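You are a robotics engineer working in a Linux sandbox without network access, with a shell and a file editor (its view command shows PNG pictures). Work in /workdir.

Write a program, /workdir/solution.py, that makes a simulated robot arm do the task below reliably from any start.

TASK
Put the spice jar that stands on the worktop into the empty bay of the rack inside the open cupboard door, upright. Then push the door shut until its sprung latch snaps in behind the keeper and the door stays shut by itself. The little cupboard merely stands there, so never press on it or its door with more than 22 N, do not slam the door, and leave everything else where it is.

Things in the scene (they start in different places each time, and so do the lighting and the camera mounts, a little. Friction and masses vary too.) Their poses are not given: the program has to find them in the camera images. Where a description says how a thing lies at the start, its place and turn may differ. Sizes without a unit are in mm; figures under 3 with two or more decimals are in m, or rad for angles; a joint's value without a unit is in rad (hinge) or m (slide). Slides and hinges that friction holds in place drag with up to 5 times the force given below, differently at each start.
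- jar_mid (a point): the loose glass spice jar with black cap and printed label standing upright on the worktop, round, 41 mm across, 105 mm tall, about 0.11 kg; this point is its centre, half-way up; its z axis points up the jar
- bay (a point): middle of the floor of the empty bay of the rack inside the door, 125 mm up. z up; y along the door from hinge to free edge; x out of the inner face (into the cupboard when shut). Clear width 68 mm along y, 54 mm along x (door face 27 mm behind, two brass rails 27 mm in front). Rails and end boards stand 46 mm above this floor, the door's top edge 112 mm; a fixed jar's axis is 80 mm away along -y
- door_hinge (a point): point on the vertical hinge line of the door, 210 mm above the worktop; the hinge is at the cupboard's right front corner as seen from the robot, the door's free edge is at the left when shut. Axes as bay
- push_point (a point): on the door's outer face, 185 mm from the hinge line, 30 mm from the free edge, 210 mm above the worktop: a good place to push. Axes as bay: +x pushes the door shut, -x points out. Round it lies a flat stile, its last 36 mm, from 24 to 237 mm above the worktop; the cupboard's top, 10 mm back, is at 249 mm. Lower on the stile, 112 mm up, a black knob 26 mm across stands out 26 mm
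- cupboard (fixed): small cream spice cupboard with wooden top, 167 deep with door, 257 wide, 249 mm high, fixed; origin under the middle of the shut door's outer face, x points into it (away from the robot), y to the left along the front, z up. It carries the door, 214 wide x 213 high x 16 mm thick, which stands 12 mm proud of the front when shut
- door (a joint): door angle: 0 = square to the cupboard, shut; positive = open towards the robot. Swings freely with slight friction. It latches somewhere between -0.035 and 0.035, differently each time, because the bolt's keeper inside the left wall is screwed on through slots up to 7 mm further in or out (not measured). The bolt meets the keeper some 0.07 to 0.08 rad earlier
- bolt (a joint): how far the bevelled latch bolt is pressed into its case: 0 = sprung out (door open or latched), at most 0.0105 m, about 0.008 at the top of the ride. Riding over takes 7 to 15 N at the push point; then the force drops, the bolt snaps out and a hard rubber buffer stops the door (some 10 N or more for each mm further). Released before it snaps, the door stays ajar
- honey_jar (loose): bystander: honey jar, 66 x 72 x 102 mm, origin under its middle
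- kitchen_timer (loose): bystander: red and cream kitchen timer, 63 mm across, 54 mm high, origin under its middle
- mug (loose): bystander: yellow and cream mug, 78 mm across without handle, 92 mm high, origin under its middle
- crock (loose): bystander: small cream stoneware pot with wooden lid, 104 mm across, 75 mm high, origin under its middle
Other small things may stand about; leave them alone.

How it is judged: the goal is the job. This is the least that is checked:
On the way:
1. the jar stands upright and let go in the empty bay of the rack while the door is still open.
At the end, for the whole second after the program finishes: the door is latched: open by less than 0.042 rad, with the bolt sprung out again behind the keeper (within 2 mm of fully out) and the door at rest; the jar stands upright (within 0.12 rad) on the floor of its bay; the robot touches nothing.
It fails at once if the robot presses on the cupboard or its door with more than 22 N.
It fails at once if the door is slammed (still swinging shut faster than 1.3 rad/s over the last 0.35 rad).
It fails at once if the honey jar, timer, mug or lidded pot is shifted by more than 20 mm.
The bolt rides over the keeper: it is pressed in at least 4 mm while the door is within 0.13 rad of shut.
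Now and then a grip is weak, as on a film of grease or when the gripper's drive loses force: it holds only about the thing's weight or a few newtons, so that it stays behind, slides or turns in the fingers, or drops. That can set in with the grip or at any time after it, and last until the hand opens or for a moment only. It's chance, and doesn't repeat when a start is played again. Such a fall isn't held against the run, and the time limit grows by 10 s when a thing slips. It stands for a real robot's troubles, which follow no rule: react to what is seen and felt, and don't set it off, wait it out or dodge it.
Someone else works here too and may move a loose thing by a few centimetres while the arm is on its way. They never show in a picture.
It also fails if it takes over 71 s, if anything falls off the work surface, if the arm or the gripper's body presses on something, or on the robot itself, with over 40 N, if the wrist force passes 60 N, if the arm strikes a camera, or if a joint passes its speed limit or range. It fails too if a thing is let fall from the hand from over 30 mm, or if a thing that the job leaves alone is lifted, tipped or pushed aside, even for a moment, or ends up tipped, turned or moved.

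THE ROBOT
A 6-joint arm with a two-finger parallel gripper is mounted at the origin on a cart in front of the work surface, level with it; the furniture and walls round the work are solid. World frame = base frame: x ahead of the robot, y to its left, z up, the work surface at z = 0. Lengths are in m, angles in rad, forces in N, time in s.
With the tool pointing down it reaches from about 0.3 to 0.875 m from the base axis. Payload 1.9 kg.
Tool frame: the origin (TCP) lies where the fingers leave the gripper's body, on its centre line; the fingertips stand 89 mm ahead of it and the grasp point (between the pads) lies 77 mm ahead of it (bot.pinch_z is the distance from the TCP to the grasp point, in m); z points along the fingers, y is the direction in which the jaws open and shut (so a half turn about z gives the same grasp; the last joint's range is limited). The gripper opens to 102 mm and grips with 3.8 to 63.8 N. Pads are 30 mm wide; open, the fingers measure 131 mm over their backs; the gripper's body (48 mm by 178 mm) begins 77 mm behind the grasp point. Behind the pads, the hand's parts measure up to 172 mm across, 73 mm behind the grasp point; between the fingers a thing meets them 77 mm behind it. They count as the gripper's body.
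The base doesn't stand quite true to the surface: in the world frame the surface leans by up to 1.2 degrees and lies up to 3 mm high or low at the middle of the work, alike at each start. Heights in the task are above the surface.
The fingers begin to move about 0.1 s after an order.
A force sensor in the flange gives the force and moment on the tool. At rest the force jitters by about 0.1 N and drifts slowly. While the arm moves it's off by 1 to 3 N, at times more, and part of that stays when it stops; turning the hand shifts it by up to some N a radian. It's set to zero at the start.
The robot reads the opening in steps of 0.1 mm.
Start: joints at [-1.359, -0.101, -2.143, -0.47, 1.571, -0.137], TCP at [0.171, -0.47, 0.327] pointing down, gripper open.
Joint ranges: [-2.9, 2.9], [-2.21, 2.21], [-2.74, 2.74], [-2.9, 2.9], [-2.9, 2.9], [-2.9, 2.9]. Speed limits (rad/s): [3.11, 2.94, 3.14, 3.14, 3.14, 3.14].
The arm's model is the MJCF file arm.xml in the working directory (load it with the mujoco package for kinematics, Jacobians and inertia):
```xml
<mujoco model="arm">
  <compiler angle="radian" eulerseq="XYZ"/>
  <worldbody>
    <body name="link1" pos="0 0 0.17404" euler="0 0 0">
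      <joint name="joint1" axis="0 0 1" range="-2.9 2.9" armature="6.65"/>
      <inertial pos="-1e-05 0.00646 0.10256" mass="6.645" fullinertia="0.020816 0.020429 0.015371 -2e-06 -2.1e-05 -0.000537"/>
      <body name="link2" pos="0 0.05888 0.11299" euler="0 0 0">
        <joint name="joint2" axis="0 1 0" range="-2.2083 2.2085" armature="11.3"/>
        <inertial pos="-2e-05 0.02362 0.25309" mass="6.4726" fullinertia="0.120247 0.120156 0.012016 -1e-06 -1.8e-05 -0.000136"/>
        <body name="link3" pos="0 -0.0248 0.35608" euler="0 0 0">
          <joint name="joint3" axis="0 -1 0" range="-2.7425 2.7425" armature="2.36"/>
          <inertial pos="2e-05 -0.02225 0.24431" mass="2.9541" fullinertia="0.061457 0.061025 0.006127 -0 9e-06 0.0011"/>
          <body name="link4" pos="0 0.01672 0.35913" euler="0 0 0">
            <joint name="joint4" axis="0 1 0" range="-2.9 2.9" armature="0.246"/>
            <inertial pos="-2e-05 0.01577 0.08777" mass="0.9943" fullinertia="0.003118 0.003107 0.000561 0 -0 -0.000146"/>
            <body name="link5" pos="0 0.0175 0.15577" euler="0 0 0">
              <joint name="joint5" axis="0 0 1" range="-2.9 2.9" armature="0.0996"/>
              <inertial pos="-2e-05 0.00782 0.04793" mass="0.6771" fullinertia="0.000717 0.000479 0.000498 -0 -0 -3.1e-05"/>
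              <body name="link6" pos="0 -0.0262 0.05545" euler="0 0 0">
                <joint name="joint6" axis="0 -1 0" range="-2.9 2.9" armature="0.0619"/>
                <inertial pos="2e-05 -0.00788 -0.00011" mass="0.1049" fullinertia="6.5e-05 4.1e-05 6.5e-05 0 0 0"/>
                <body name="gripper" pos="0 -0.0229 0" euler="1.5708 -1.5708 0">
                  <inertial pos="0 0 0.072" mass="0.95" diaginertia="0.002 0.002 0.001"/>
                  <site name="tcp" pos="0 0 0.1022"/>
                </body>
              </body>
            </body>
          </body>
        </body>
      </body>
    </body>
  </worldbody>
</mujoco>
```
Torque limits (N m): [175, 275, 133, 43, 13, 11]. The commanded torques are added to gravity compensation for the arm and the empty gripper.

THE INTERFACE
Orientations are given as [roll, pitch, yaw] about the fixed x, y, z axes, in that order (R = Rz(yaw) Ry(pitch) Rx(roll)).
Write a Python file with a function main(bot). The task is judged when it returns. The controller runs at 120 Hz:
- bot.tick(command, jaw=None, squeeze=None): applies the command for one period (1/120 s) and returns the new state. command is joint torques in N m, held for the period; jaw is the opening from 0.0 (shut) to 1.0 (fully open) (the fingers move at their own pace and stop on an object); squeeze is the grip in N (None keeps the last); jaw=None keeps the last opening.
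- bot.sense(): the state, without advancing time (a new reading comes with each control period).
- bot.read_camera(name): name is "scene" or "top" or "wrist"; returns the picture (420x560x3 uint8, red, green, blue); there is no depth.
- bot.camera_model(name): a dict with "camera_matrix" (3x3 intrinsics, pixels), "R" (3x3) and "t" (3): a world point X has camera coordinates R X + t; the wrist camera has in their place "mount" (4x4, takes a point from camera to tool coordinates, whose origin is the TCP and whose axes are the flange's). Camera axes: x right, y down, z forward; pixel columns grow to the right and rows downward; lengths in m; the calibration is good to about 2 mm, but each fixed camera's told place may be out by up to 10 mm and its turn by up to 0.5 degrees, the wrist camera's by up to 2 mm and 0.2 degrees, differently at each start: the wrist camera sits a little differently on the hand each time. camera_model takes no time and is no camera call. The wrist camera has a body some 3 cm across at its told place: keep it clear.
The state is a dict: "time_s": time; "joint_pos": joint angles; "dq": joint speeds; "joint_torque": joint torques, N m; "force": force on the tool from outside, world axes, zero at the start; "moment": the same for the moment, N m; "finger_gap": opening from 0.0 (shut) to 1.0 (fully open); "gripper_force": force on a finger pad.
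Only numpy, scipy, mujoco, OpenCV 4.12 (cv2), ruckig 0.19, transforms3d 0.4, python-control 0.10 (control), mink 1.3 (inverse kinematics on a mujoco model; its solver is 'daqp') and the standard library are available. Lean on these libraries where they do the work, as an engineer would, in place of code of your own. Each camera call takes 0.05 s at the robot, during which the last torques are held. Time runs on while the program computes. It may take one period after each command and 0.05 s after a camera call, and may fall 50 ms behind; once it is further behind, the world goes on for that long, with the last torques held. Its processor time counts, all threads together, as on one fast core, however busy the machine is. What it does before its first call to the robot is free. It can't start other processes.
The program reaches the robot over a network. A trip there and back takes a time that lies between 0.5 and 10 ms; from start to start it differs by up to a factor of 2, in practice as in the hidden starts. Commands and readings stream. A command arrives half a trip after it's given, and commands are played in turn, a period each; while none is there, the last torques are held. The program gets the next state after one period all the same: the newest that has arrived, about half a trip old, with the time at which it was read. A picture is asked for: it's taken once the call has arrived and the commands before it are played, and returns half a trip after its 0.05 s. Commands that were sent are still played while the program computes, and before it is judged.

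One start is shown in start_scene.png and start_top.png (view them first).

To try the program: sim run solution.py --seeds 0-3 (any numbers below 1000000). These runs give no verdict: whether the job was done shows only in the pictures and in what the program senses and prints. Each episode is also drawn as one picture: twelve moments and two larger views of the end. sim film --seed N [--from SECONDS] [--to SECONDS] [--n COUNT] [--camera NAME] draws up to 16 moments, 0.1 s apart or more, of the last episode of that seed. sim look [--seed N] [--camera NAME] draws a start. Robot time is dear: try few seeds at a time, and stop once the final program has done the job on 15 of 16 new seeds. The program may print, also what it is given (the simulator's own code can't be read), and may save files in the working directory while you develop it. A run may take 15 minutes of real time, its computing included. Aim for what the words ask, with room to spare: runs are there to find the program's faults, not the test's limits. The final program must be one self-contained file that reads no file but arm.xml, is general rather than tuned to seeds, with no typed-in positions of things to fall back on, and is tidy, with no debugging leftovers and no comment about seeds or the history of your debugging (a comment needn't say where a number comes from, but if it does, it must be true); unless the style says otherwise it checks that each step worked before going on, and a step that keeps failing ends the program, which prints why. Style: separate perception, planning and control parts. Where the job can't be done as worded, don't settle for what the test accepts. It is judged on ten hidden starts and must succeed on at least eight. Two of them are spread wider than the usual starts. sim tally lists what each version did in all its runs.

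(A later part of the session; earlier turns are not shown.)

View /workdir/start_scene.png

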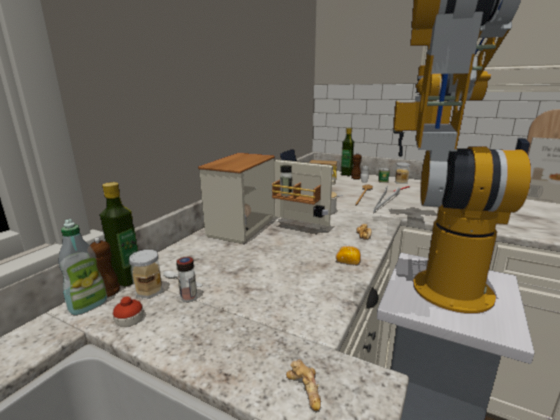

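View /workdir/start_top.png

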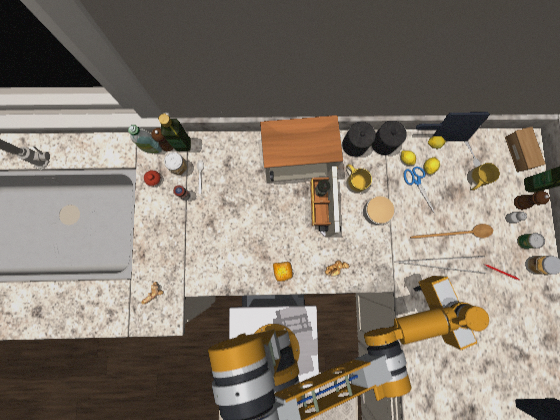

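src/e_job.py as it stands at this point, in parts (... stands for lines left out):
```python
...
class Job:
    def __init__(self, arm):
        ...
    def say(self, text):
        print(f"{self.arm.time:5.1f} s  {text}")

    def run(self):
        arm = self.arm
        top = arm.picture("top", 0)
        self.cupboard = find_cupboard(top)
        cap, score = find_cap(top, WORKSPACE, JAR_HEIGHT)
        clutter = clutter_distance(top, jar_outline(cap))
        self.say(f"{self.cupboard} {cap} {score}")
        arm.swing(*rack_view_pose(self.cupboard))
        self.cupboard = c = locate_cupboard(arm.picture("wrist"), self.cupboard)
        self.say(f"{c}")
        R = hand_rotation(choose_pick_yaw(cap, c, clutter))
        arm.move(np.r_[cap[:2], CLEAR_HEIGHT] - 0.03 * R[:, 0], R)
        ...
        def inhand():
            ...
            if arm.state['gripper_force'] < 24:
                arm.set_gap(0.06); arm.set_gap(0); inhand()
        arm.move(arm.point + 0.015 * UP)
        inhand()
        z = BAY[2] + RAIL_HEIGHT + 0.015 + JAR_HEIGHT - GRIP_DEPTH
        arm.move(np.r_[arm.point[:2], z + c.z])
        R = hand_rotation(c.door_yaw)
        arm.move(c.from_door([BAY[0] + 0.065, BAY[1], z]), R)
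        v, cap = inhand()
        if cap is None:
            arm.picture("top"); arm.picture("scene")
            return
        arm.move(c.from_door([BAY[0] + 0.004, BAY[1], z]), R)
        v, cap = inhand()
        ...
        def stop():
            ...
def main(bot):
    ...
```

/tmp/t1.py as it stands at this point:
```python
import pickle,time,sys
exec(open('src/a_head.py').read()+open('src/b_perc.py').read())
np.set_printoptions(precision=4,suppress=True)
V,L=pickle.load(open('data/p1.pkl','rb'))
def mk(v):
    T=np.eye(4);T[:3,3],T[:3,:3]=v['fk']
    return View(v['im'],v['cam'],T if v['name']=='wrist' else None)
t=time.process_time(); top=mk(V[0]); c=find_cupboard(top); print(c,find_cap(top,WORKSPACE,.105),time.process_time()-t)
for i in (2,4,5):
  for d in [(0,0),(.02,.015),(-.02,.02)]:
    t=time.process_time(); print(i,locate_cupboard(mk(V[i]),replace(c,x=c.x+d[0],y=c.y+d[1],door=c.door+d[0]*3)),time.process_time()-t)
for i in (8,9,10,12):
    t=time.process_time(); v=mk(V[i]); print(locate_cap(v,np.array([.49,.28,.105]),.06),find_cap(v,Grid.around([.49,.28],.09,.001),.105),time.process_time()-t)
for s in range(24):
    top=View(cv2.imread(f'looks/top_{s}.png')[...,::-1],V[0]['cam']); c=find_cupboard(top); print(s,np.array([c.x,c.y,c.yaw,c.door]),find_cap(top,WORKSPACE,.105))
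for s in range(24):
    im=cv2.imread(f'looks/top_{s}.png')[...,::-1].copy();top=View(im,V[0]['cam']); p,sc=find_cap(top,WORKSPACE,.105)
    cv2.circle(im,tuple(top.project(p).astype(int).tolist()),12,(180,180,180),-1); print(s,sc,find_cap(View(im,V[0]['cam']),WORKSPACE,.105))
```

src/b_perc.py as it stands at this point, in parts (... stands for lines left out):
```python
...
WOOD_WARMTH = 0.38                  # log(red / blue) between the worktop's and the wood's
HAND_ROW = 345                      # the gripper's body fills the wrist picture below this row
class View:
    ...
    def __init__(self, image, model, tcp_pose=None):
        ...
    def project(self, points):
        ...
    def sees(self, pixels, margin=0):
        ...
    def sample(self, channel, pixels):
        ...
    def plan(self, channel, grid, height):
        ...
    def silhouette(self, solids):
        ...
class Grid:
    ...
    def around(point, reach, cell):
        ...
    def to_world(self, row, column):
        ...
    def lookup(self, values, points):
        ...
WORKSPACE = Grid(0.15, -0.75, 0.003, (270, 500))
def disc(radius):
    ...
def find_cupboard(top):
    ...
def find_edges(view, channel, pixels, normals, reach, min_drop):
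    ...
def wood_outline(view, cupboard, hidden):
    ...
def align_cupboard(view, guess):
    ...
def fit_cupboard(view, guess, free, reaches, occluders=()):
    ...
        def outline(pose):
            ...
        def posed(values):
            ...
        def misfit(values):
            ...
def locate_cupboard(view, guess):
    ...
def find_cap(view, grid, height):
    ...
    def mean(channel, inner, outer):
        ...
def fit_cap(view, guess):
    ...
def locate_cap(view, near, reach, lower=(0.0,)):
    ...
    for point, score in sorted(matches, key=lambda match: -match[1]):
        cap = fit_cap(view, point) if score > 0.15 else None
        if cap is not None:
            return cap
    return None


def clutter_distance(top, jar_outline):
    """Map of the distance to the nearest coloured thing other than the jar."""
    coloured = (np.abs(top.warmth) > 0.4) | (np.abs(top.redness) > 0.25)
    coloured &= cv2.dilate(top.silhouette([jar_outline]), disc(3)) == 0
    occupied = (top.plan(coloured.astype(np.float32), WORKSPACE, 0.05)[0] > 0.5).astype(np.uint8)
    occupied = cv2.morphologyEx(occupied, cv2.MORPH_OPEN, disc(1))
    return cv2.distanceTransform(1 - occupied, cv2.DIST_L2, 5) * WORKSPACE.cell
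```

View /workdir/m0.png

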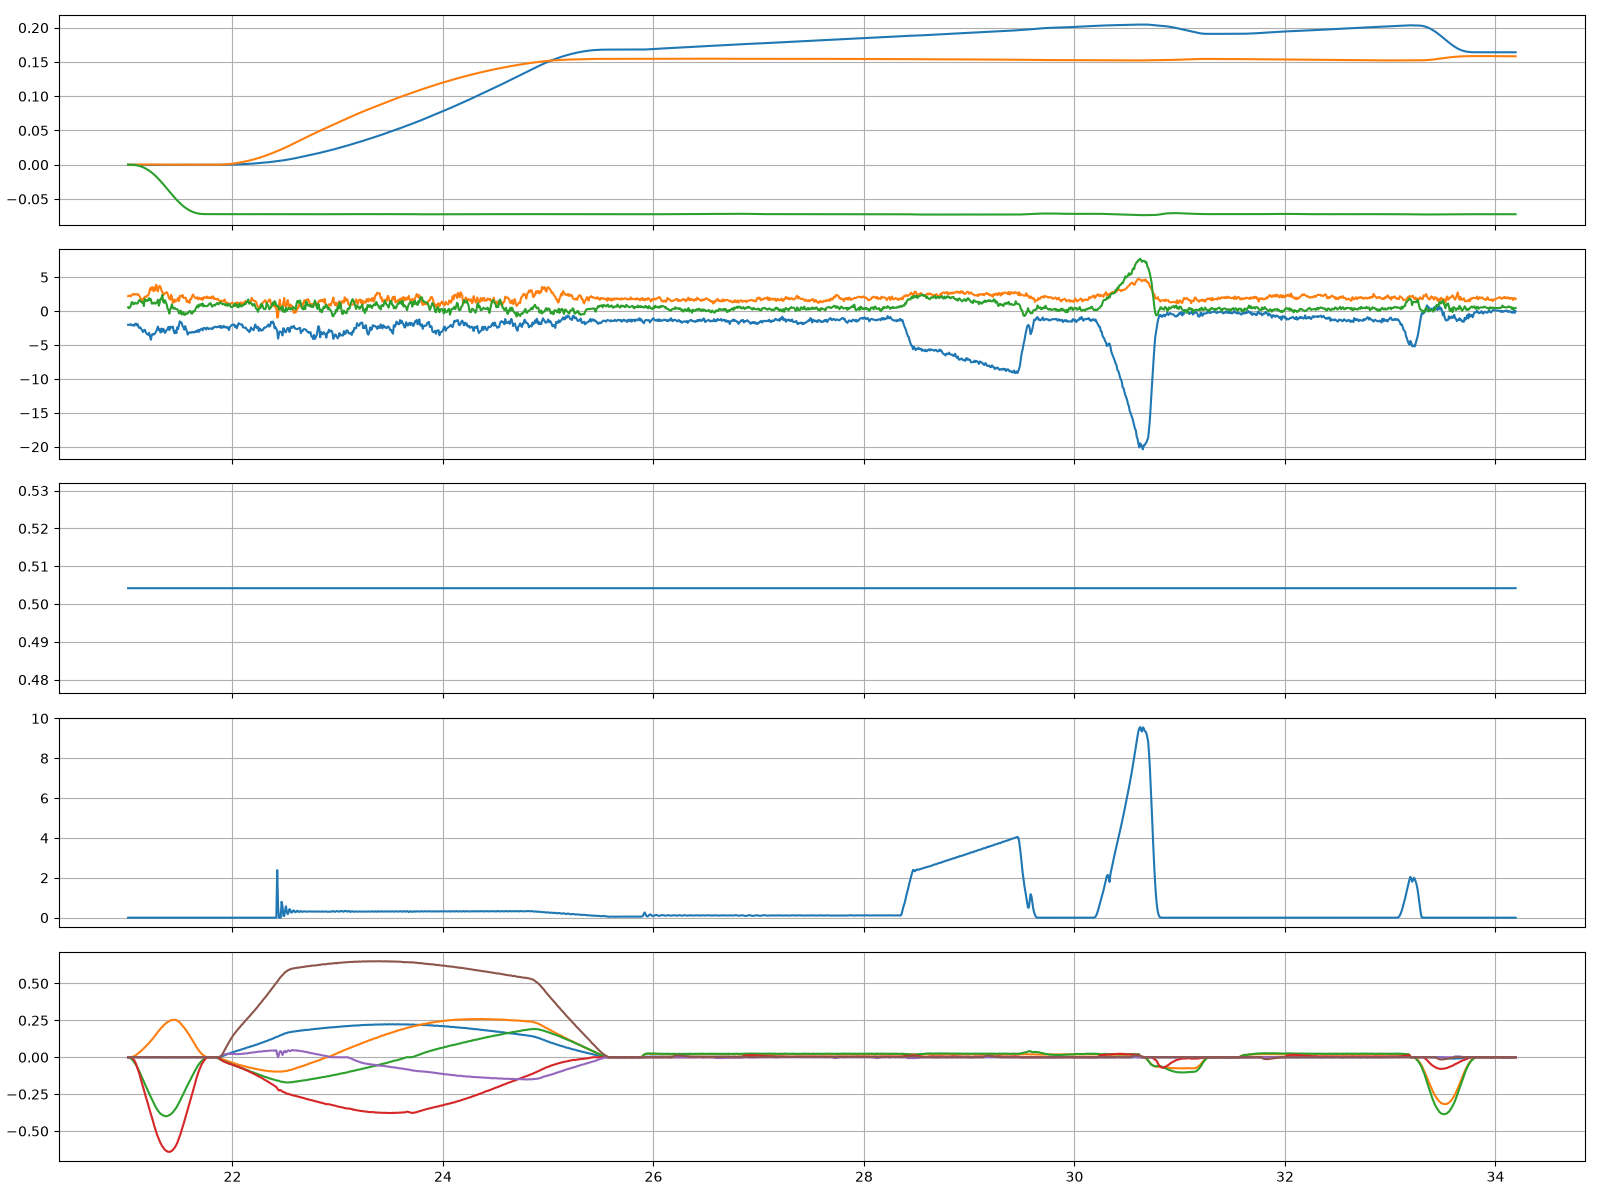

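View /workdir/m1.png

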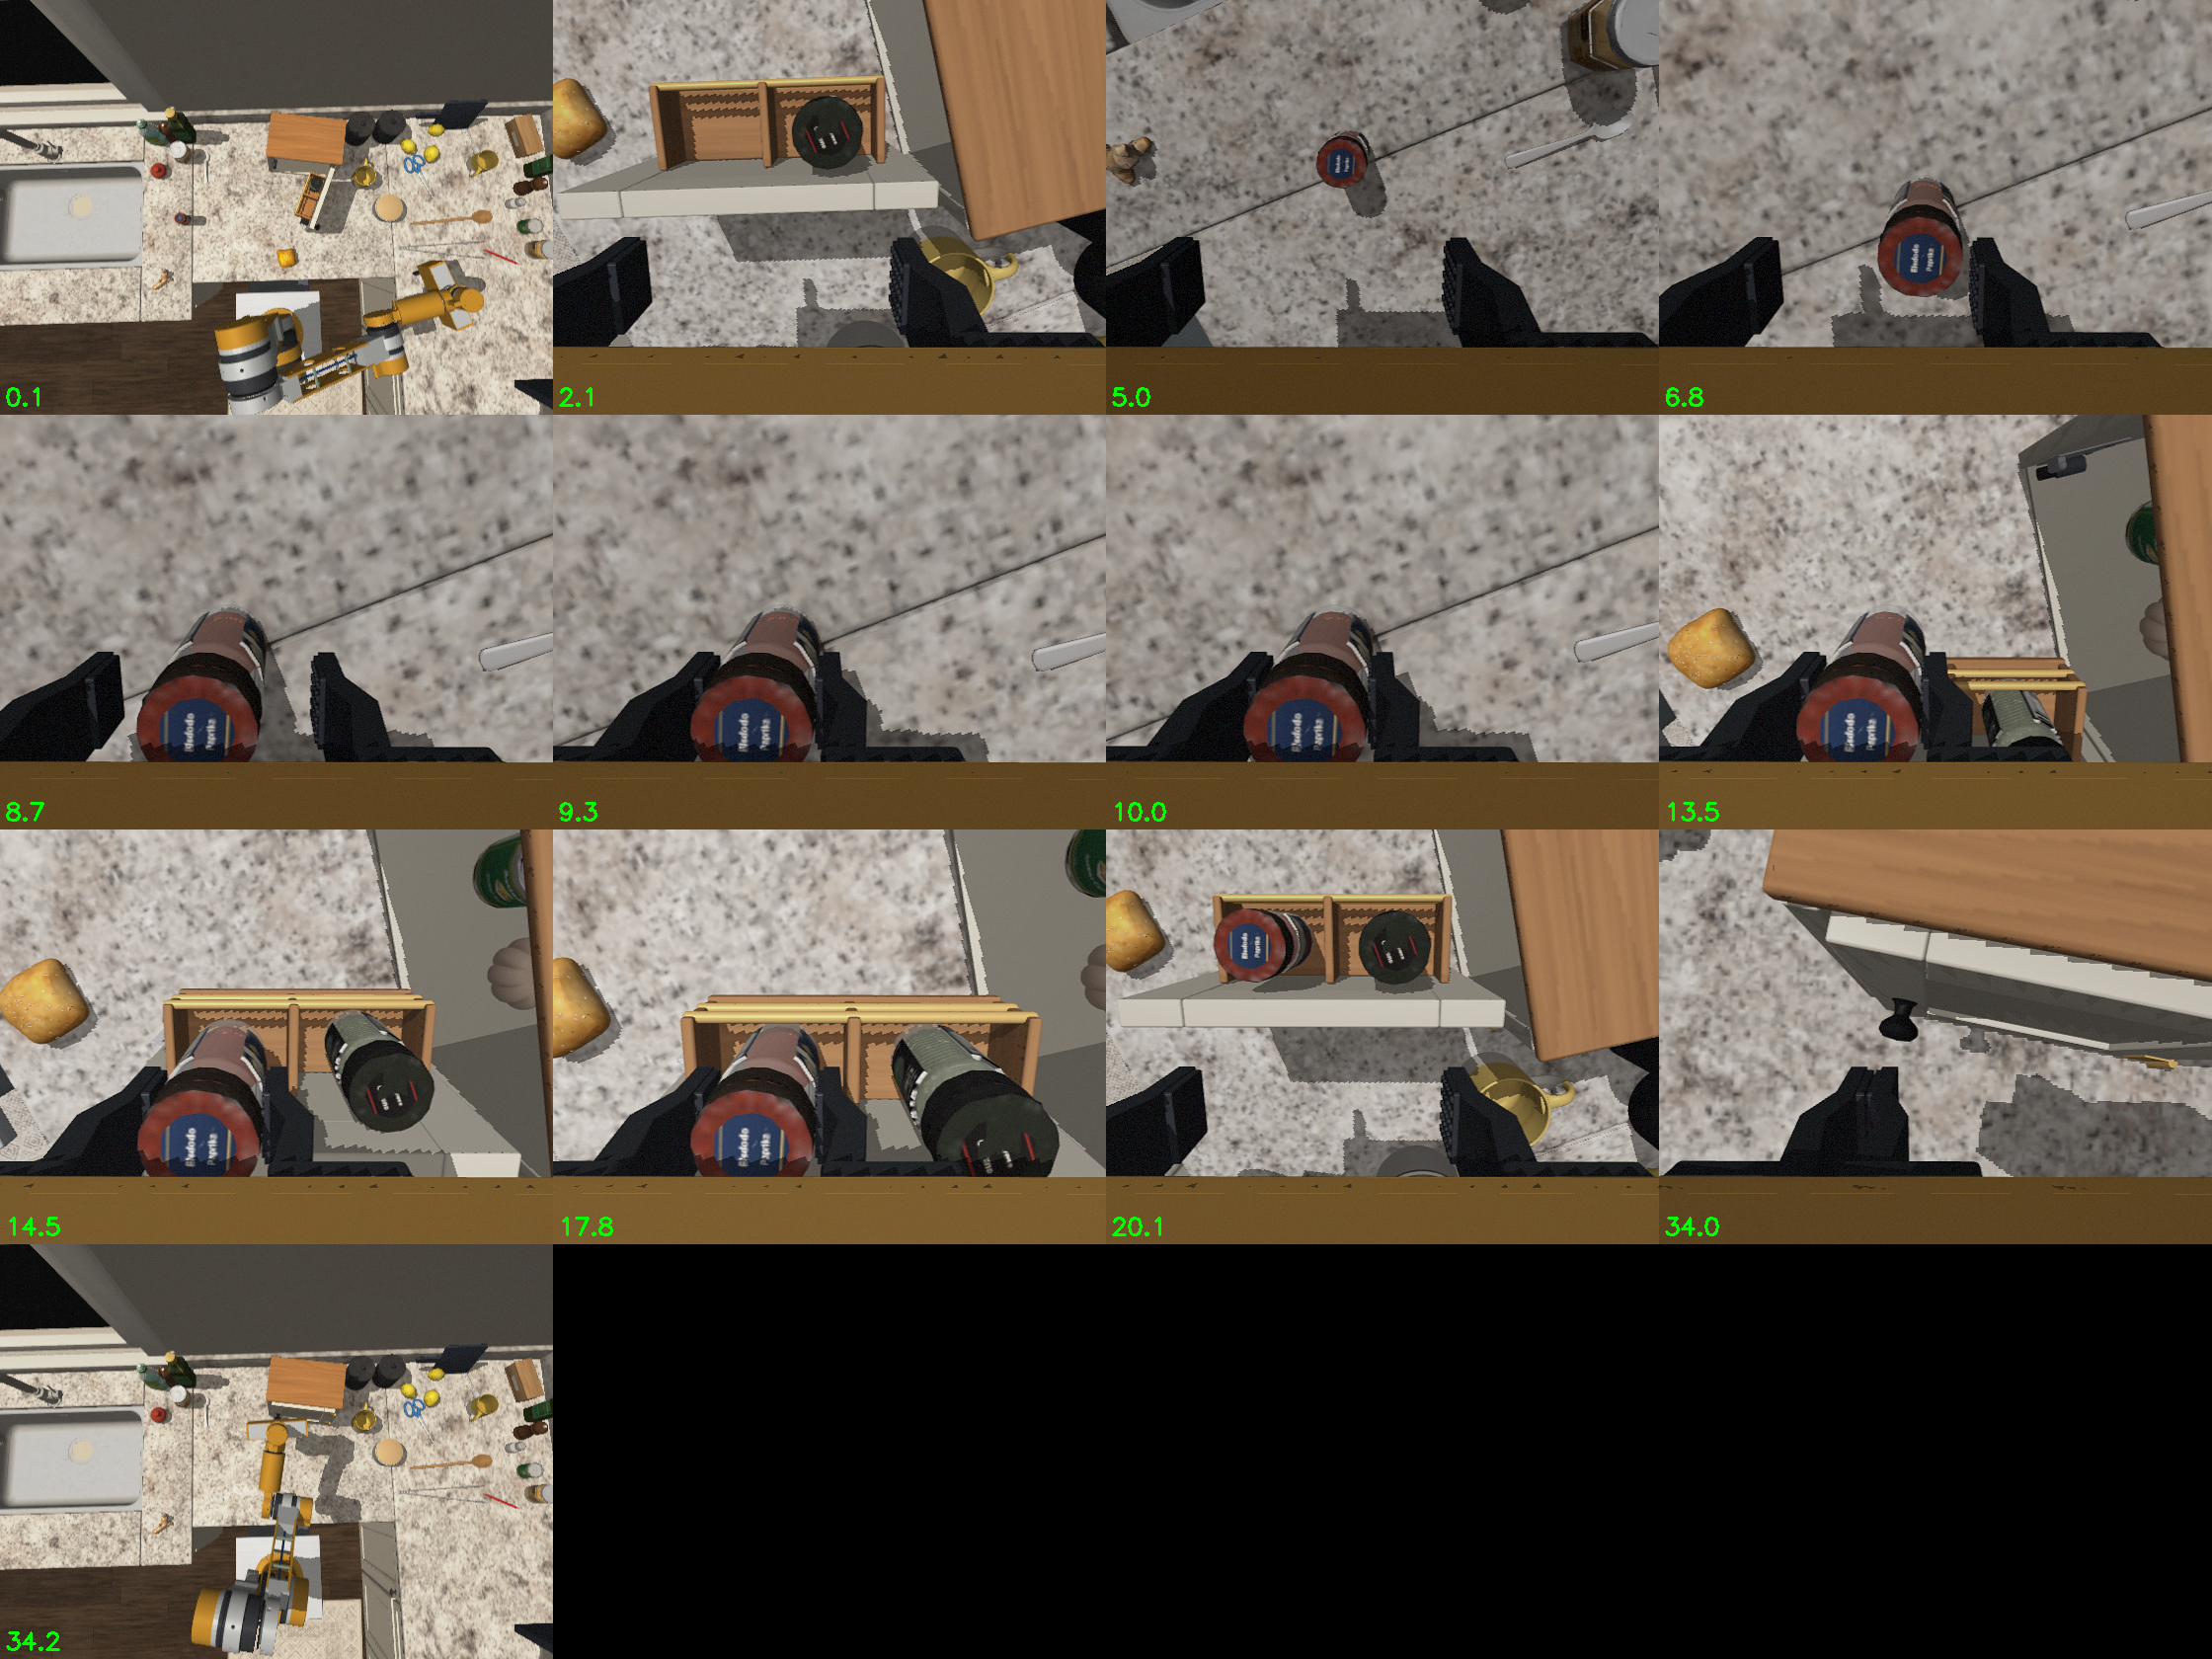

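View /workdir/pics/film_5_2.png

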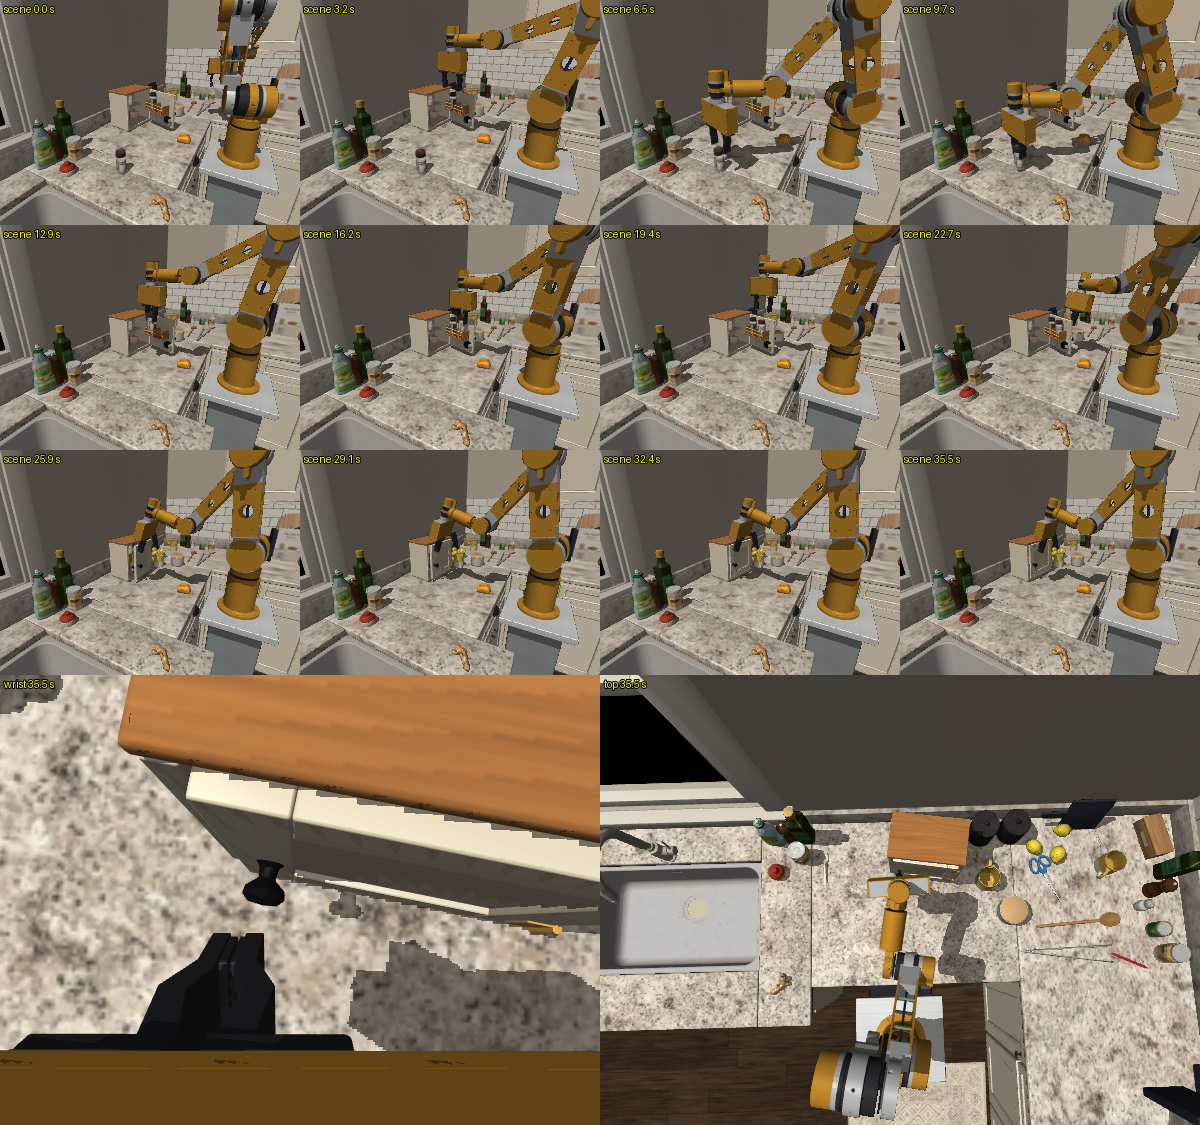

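```bash
cd /workdir; python - <<'E'
s=open('src/e_job.py').read()
i=s.index("        arm.move(c.from_door([BAY[0] + 0.065"); j=s.index("def main")
s=s[:i]+"""        t0 = arm.time
        def rel():
            if arm.time > t0 + 0.45: arm.jaw = 0.6
            return arm.time > t0 + 0.6
        arm.move(c.from_door([BAY[0] + 0.065, BAY[1], z]), R, stop=rel)
        arm.picture("wrist", .5)
        arm.jaw = 1
        arm.move(np.r_[arm.point[:2], CLEAR_HEIGHT])
        arm.swing(*home)
        t2 = arm.picture("top"); arm.picture("scene")
        d = np.abs(t2.brightness - top.brightness) * (1 - cv2.dilate(top.silhouette([jar_outline(cap0)]), disc(5)))
        d = cv2.GaussianBlur(t2.plan(d, WORKSPACE, 0.02)[0], (0, 0), 5); d[:25] = 0; d[:, :200] = 0
        p = WORKSPACE.to_world(*np.unravel_index(d.argmax(), d.shape)); self.say(p)
        R = hand_rotation(1.2)
        arm.swing(np.r_[p, CLEAR_HEIGHT] - 0.03 * R[:, 0], R); arm.picture("wrist")
        R = hand_rotation(0)
        arm.move(np.r_[p, CLEAR_HEIGHT] - 0.03 * R[:, 0], R); arm.picture("wrist"); arm.picture("top")


"""+s[j:]
s=s.replace("        clutter = clutter_d","        arm.picture('scene'); cap0 = cap; home = arm.point, arm.rotation\n        clutter = clutter_d")
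open('drop.py','w').write(''.join(open(f'src/{f}.py').read() for f in ['a_head','b_perc','c_plan','d_ctl'])+s+open('src/rec.py').read())
E
sim run drop.py --seeds 4,6,20 
```

```text
seed 4: ran (19.75 s, 0.47 s of it while the program computed)
  peaks (forces smoothed over 0.04 s; joint_speed as a share of its limit): {'wrist_N': 2.42, 'joint_speed': 0.49}
  printed:
      0.5 s  Cupboard(x=np.float64(0.5895285259987473), y=np.float64(-0.07650475751990408), yaw=np.float32(-0.1651485), door=np.float64(1.5000000000000009), z=0.0) [0.477 0.249 0.105] 0.33631446957588196
      2.5 s  Cupboard(x=np.float64(0.6017363285672624), y=np.float64(-0.07935045475106522), yaw=np.float64(-0.15180552188993396), door=np.float64(1.5159052996572278), z=np.float64(-0.002384989870494416))
      4.8 s  cap [0.4821 0.2478 0.1034]
      6.8 s  cap [0.4822 0.2476 0.1051]
      8.3 s  False
      8.5 s  cap [0.4824 0.2477 0.1059]
      9.1 s  in hand [ 0.0005 -0.0003 -0.0346] gap 0.0403 30.0
      9.8 s  in hand [ 0.0004 -0.0004 -0.0344] gap 0.0403 30.0
     15.0 s  [0.375 0.003]
    data/r_313366.pkl
seed 6: ran (20.0 s, 0.47 s of it while the program computed)
  peaks (forces smoothed over 0.04 s; joint_speed as a share of its limit): {'wrist_N': 2.42, 'joint_speed': 0.5}
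  printed:
      0.5 s  Cupboard(x=np.float64(0.61340693285026), y=np.float64(-0.04444250502430552), yaw=np.float32(-0.05258306), door=np.float64(1.4600000000000009), z=0.0) [0.459 0.318 0.105] 0.20189635455608368
      2.5 s  Cupboard(x=np.float64(0.6137318692944553), y=np.float64(-0.04390426684456336), yaw=np.float64(-0.04723724056187141), door=np.float64(1.459398254000753), z=np.float64(0.0009406823851328768))
      5.0 s  cap [0.4598 0.3176 0.1084]
      6.9 s  cap [0.4601 0.3173 0.1088]
      8.5 s  False
      8.7 s  cap [0.4603 0.3176 0.1101]
      9.3 s  in hand [ 0.0007  0.0004 -0.0352] gap 0.0403 30.0
     10.0 s  in hand [ 0.0007  0.0005 -0.0351] gap 0.0403 30.0
     15.2 s  [0.375 0.084]
    data/r_597518.pkl
seed 20: ran (20.63 s, 0.44 s of it while the program computed)
  peaks (forces smoothed over 0.04 s; joint_speed as a share of its limit): {'wrist_N': 2.41, 'joint_speed': 0.5}; upsets: ['spice_jar was moved 26 mm at 4.7 s']
  printed:
      0.4 s  Cupboard(x=np.float64(0.6255000462532043), y=np.float64(-0.08399999141693115), yaw=np.float32(0.0), door=np.float64(1.4800000000000009), z=0.0) [0.522 0.324 0.105] 0.2892685830593109
      2.5 s  Cupboard(x=np.float64(0.6269959142971501), y=np.float64(-0.07470647678236701), yaw=np.float64(0.006204982330849049), door=np.float64(1.4620975683601396), z=np.float64(-0.00014445737286058598))
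      5.2 s  cap [0.5038 0.3463 0.1065]
      7.3 s  cap [0.5045 0.3462 0.109 ]
      8.8 s  False
      9.0 s  cap [0.505  0.3464 0.1104]
      9.6 s  in hand [ 0.0003 -0.0001 -0.0341] gap 0.0403 30.0
     10.3 s  in hand [ 0.0004 -0.     -0.0342] gap 0.0403 30.0
     15.6 s  [0.357 0.171]
    data/r_135555.pkl
seed 4 drawn, picture: /workdir/pics/film_8_4.png
seed 6 drawn, picture: /workdir/pics/film_8_6.png
seed 20 drawn, picture: /workdir/pics/film_8_20.png
3 run
```

```bash
cd /workdir; python - <<'E'
import pickle,cv2,numpy as np
rows=[]
for f in ['313366','597518','135555']:
    V,L=pickle.load(open(f'data/r_{f}.pkl','rb'))
    a=[v['im'][...,::-1] for v in V[-6:-1]]
    a[1]=cv2.resize(a[1][110:320,140:420],(560,420),interpolation=2)
    rows.append(np.hstack([a[0],a[1],a[3],a[4]]))
cv2.imwrite('m1.png',np.vstack(rows))
E
sim film --seed 6 --from 11.6 --to 13.2 --n 16
```

View /workdir/m1.png

```text
picture: /workdir/pics/part_0_6.png
```

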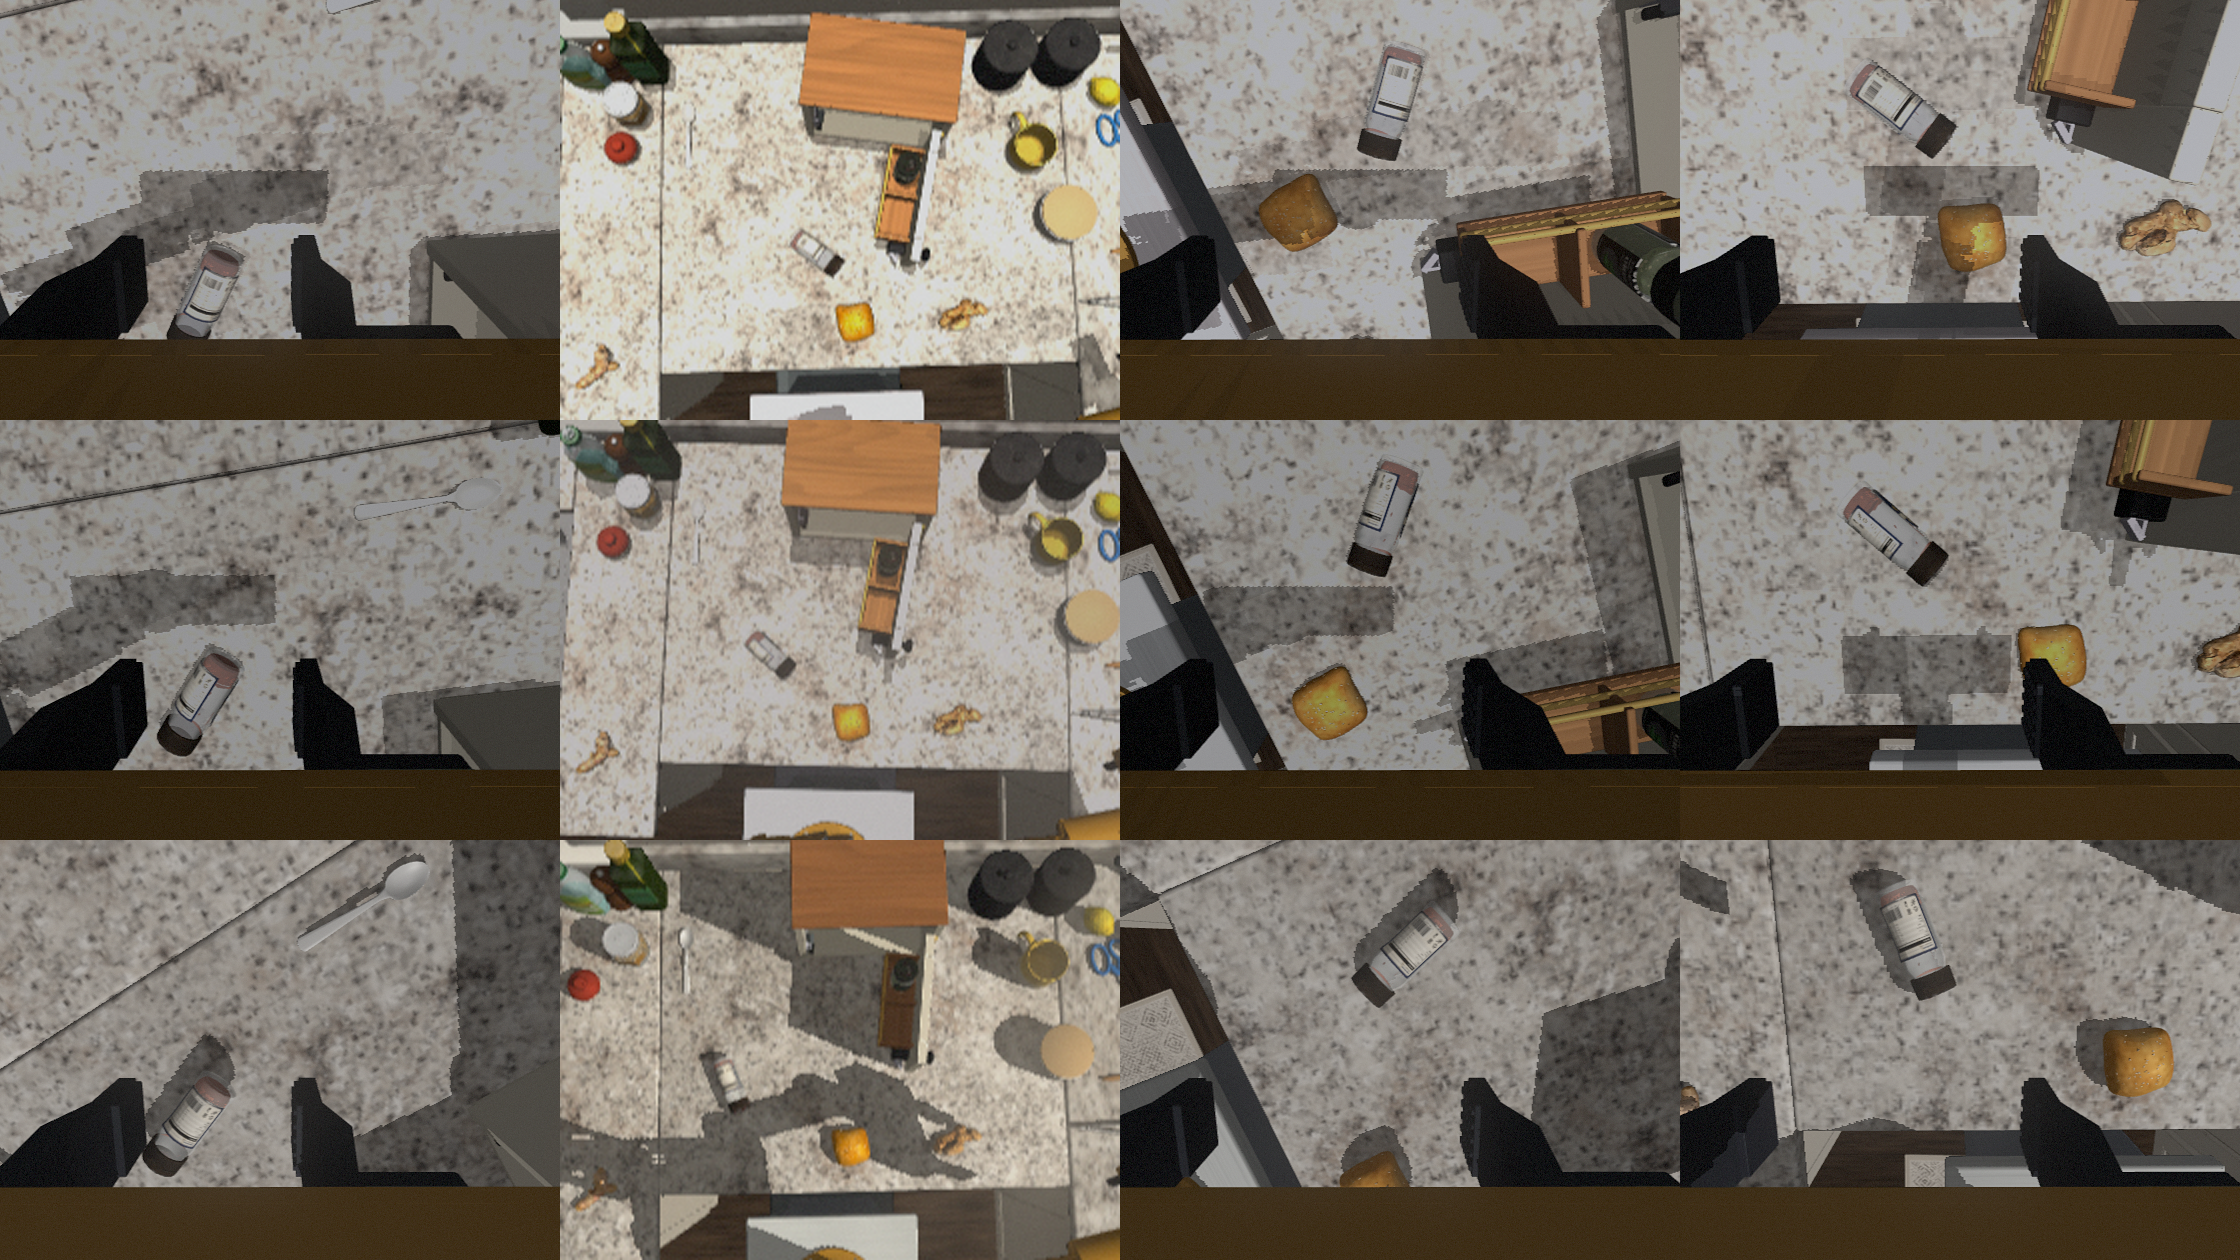

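```bash
cd /workdir; python - <<'E'
s=open('src/b_perc.py').read()
i=s.index("def clutter_distance")
s=s[:i]+'''def best_lying_pose(grid, maps, headings, rate):
    """Search the place of the cap's top and the heading (bottom to cap) of a lying jar.

    rate(mean) scores all places at once; mean(map, along, across) averages a map over a
    rectangle, given as ranges from the cap's top down the jar and across it.
    """
    size = max(grid.shape)
    middle = (np.array(grid.shape) - 1) / 2
    best = (-np.inf, None, None)
    for heading in headings:
        turn = rot_z(heading + np.pi)[:2, :2]
        origin = middle - turn @ [(size - 1) / 2, (size - 1) / 2]
        warp = np.c_[turn[::-1, ::-1], origin[::-1]]
        turned = {name: cv2.warpAffine(values, warp, (size, size),
                                       flags=cv2.WARP_INVERSE_MAP | cv2.INTER_LINEAR)
                  for name, values in maps.items()}

        def mean(name, along, across):
            (r0, r1), (c0, c1) = np.round(np.array([along, across]) / grid.cell).astype(int)
            box = cv2.blur(turned[name], (c1 - c0 + 1, r1 - r0 + 1), anchor=(0, 0),
                           borderType=cv2.BORDER_CONSTANT)
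            return np.roll(box, (-r0, -c0), axis=(0, 1))

        score = rate(mean)
        cell = np.unravel_index(np.argmax(score), score.shape)
        if score[cell] > best[0]:
            best = (score[cell], grid.to_world(*(origin + turn @ cell)), heading)
    score, place, heading = best
    return np.r_[place, JAR_RADIUS], heading, score


CAP_SIDE = ((0.002, 0.018), (-0.017, 0.017))
JAR_SIDE = ((0.028, 0.100), (-0.017, 0.017))


def find_fallen_jar(before, after, ignored, near):
    """Rough pose of a lying jar, from what has changed between two overhead pictures."""
    grid = Grid.around(near, 0.33, 0.004)
    keep = 1 - cv2.dilate(before.silhouette(ignored), disc(2))
    darker = before.brightness - after.brightness
    darker = (darker - np.median(darker)) * keep
    change = np.abs(darker) + 2 * np.abs(after.redness - before.redness) * keep
    maps = {"darker": after.plan(darker, grid, JAR_RADIUS)[0],
            "change": after.plan(np.minimum(change, 0.25), grid, JAR_RADIUS)[0]}

    def rate(mean):
        neck = mean("darker", (0.026, 0.036), CAP_SIDE[1])
        return (mean("darker", *CAP_SIDE) - 0.5 * np.maximum(neck, 0)
                + 3 * mean("change", *JAR_SIDE))

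    cap, heading, score = best_lying_pose(grid, maps, np.arange(0, 2 * np.pi, 0.2), rate)
    if score < 0.7:
        raise StepFailed("the jar is nowhere to be seen on the worktop")
    return cap, heading


def locate_fallen_jar(view, cap, heading):
    """Pose of a lying jar near a rough one, from its black cap and its straight sides."""
    grid = Grid.around(cap, 0.14, 0.0015)
    light, known = view.plan(view.brightness, grid, JAR_RADIUS + 0.005)
    light[~known] = np.median(light[known])
    near = np.hypot(*np.mgrid[:grid.shape[0], :grid.shape[1]] - grid.shape[0] // 2) * grid.cell
    maps = {"light": light, "near": (near < 0.05).astype(np.float32),
            "red": view.plan(np.clip(view.redness, 0, 0.2), grid, JAR_RADIUS + 0.005)[0]}

    def rate(mean):
        around = [mean("light", (-0.009, -0.003), CAP_SIDE[1]),
                  mean("light", (0.023, 0.029), (-0.012, 0.012)),
                  mean("light", CAP_SIDE[0], (0.023, 0.029)),
                  mean("light", CAP_SIDE[0], (-0.029, -0.023))]
        cap_contrast = np.mean(around, axis=0) - mean("light", *CAP_SIDE)
        sides = sum(np.abs(mean("light", along, (edge - 0.003, edge))
                           - mean("light", along, (edge + 0.0015, edge + 0.0045)))
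                    for edge in (-JAR_RADIUS, JAR_RADIUS - 0.0015)
                    for along in ((0.035, 0.065), (0.065, 0.095)))
        spice = mean("red", (0.07, 0.102), JAR_SIDE[1])
        return (cap_contrast + 0.25 * sides + 3 * spice) * mean("near", (0, 0), (0, 0))

    cap, heading, score = best_lying_pose(grid, maps, heading + np.arange(-0.8, 0.81, 0.05), rate)
    if score < 0.5:
        raise StepFailed("the fallen jar is not in the wrist picture")
    return cap, heading


def clutter_distance(top, ignored):
    """Map of the distance to the nearest coloured thing other than the ignored solids."""
    coloured = (np.abs(top.warmth) > 0.4) | (np.abs(top.redness) > 0.25)
    coloured &= cv2.dilate(top.silhouette(ignored), disc(4)) == 0
    occupied = (top.plan(coloured.astype(np.float32), WORKSPACE, 0.05)[0] > 0.5).astype(np.uint8)
    occupied = cv2.morphologyEx(occupied, cv2.MORPH_OPEN, disc(1))
    return cv2.distanceTransform(1 - occupied, cv2.DIST_L2, 5) * WORKSPACE.cell


'''
open('src/b_perc.py','w').write(s)
E
cat > /tmp/t2.py <<'E'
import pickle,time,sys
exec(''.join(open(f'src/{f}.py').read() for f in ['a_head','b_perc','c_plan','d_ctl']).replace("    if score < 0.","    print('score',score)\n    if score < 0."))
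np.set_printoptions(precision=4,suppress=True)
k=Model()
def mk(v): return View(v['im'],v['cam'],k.tcp_pose(v['q']) if v['name']=='wrist' else None)
rows=[]
for f in ['313366','597518','135555']:
    V,L=pickle.load(open(f'data/r_{f}.pkl','rb'))
    w=V[-2]; M=np.linalg.inv(w['cam']['mount']); K=w['cam']['camera_matrix']
    col=w['im'][300:,260].astype(int); print('hand row',300+np.argmax((col[:,0]-col[:,2])>.5*col[:,0]),[(lambda p:round(p[1]/p[2]))(K@(M@[.024,0,z,1])[:3]) for z in (0,-.005,-.01,-.015)])
    a,b=mk(V[0]),mk(V[-5]); c=find_cupboard(a); cap0,_=find_cap(a,WORKSPACE,.105)
    t=time.process_time(); cap,h=find_fallen_jar(a,b,[jar_outline(cap0)],np.array([.45,.15])); print(cap,h,time.process_time()-t, find_cap(b,WORKSPACE,.105))
    o=[]
    def draw(v,cap,h):
        im=v.image[...,::-1].copy(); u=v.project(jar_outline(cap,rot_z(h)[:,0])); cv2.polylines(im,[cv2.convexHull(np.round(u).astype(np.int32))],True,(0,255,0)); o.append(im)
    draw(b,cap,h); o[0]=cv2.resize(o[0][110:320,140:420],(560,420))
    for i in (-6,-3,-2):
        t=time.process_time(); v=mk(V[i]); r=locate_fallen_jar(v,cap,h); print('  ',r,time.process_time()-t); draw(v,*r)
    rows.append(np.hstack(o))
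cv2.imwrite('m1.png',np.vstack(rows))
E
python /tmp/t2.py
```

View /workdir/m1.png

```text
hand row 340 [321, 333, 347, 362]
score 1.6126355
[ 0.3705 -0.0033  0.0205] 4.0 0.035103338000000095 (array([ 0.255, -0.735,  0.105]), np.float32(0.09357366))
score 1.1522338
   (array([ 0.3668, -0.0072,  0.0205]), np.float64(4.550000000000001)) 0.106866036
score 1.5019623
   (array([ 0.3745, -0.0103,  0.0205]), np.float64(4.050000000000001)) 0.10571129699999982
score 1.5831091
   (array([ 0.3755, -0.0091,  0.0205]), np.float64(4.050000000000001)) 0.1085117179999997
hand row 350 [321, 333, 347, 362]
score 1.2175319
[0.3673 0.0787 0.0205] 4.0 0.033139690999999694 (array([0.588, 0.438, 0.105]), np.float32(0.079121))
score 1.9180162
   (array([0.3632, 0.0744, 0.0205]), np.float64(3.9500000000000006)) 0.10906328499999995
score 2.1168036
   (array([0.3662, 0.0798, 0.0205]), np.float64(3.9500000000000006)) 0.10352450400000013
score 2.1481798
   (array([0.3683, 0.0799, 0.0205]), np.float64(4.000000000000001)) 0.10491462799999995
hand row 347 [321, 333, 347, 362]
score 1.4003417
[0.3481 0.1577 0.0205] 3.6 0.03239291100000008 (array([0.537, 0.435, 0.105]), np.float32(0.075609416))
score 1.3022189
   (array([0.3479, 0.1489, 0.0205]), np.float64(4.150000000000001)) 0.1070554239999999
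score 1.1629506
   (array([0.3468, 0.1652, 0.0205]), np.float64(3.500000000000001)) 0.10558531699999962
score 1.1719497
   (array([0.3478, 0.1658, 0.0205]), np.float64(3.5500000000000007)) 0.10564448700000018
```

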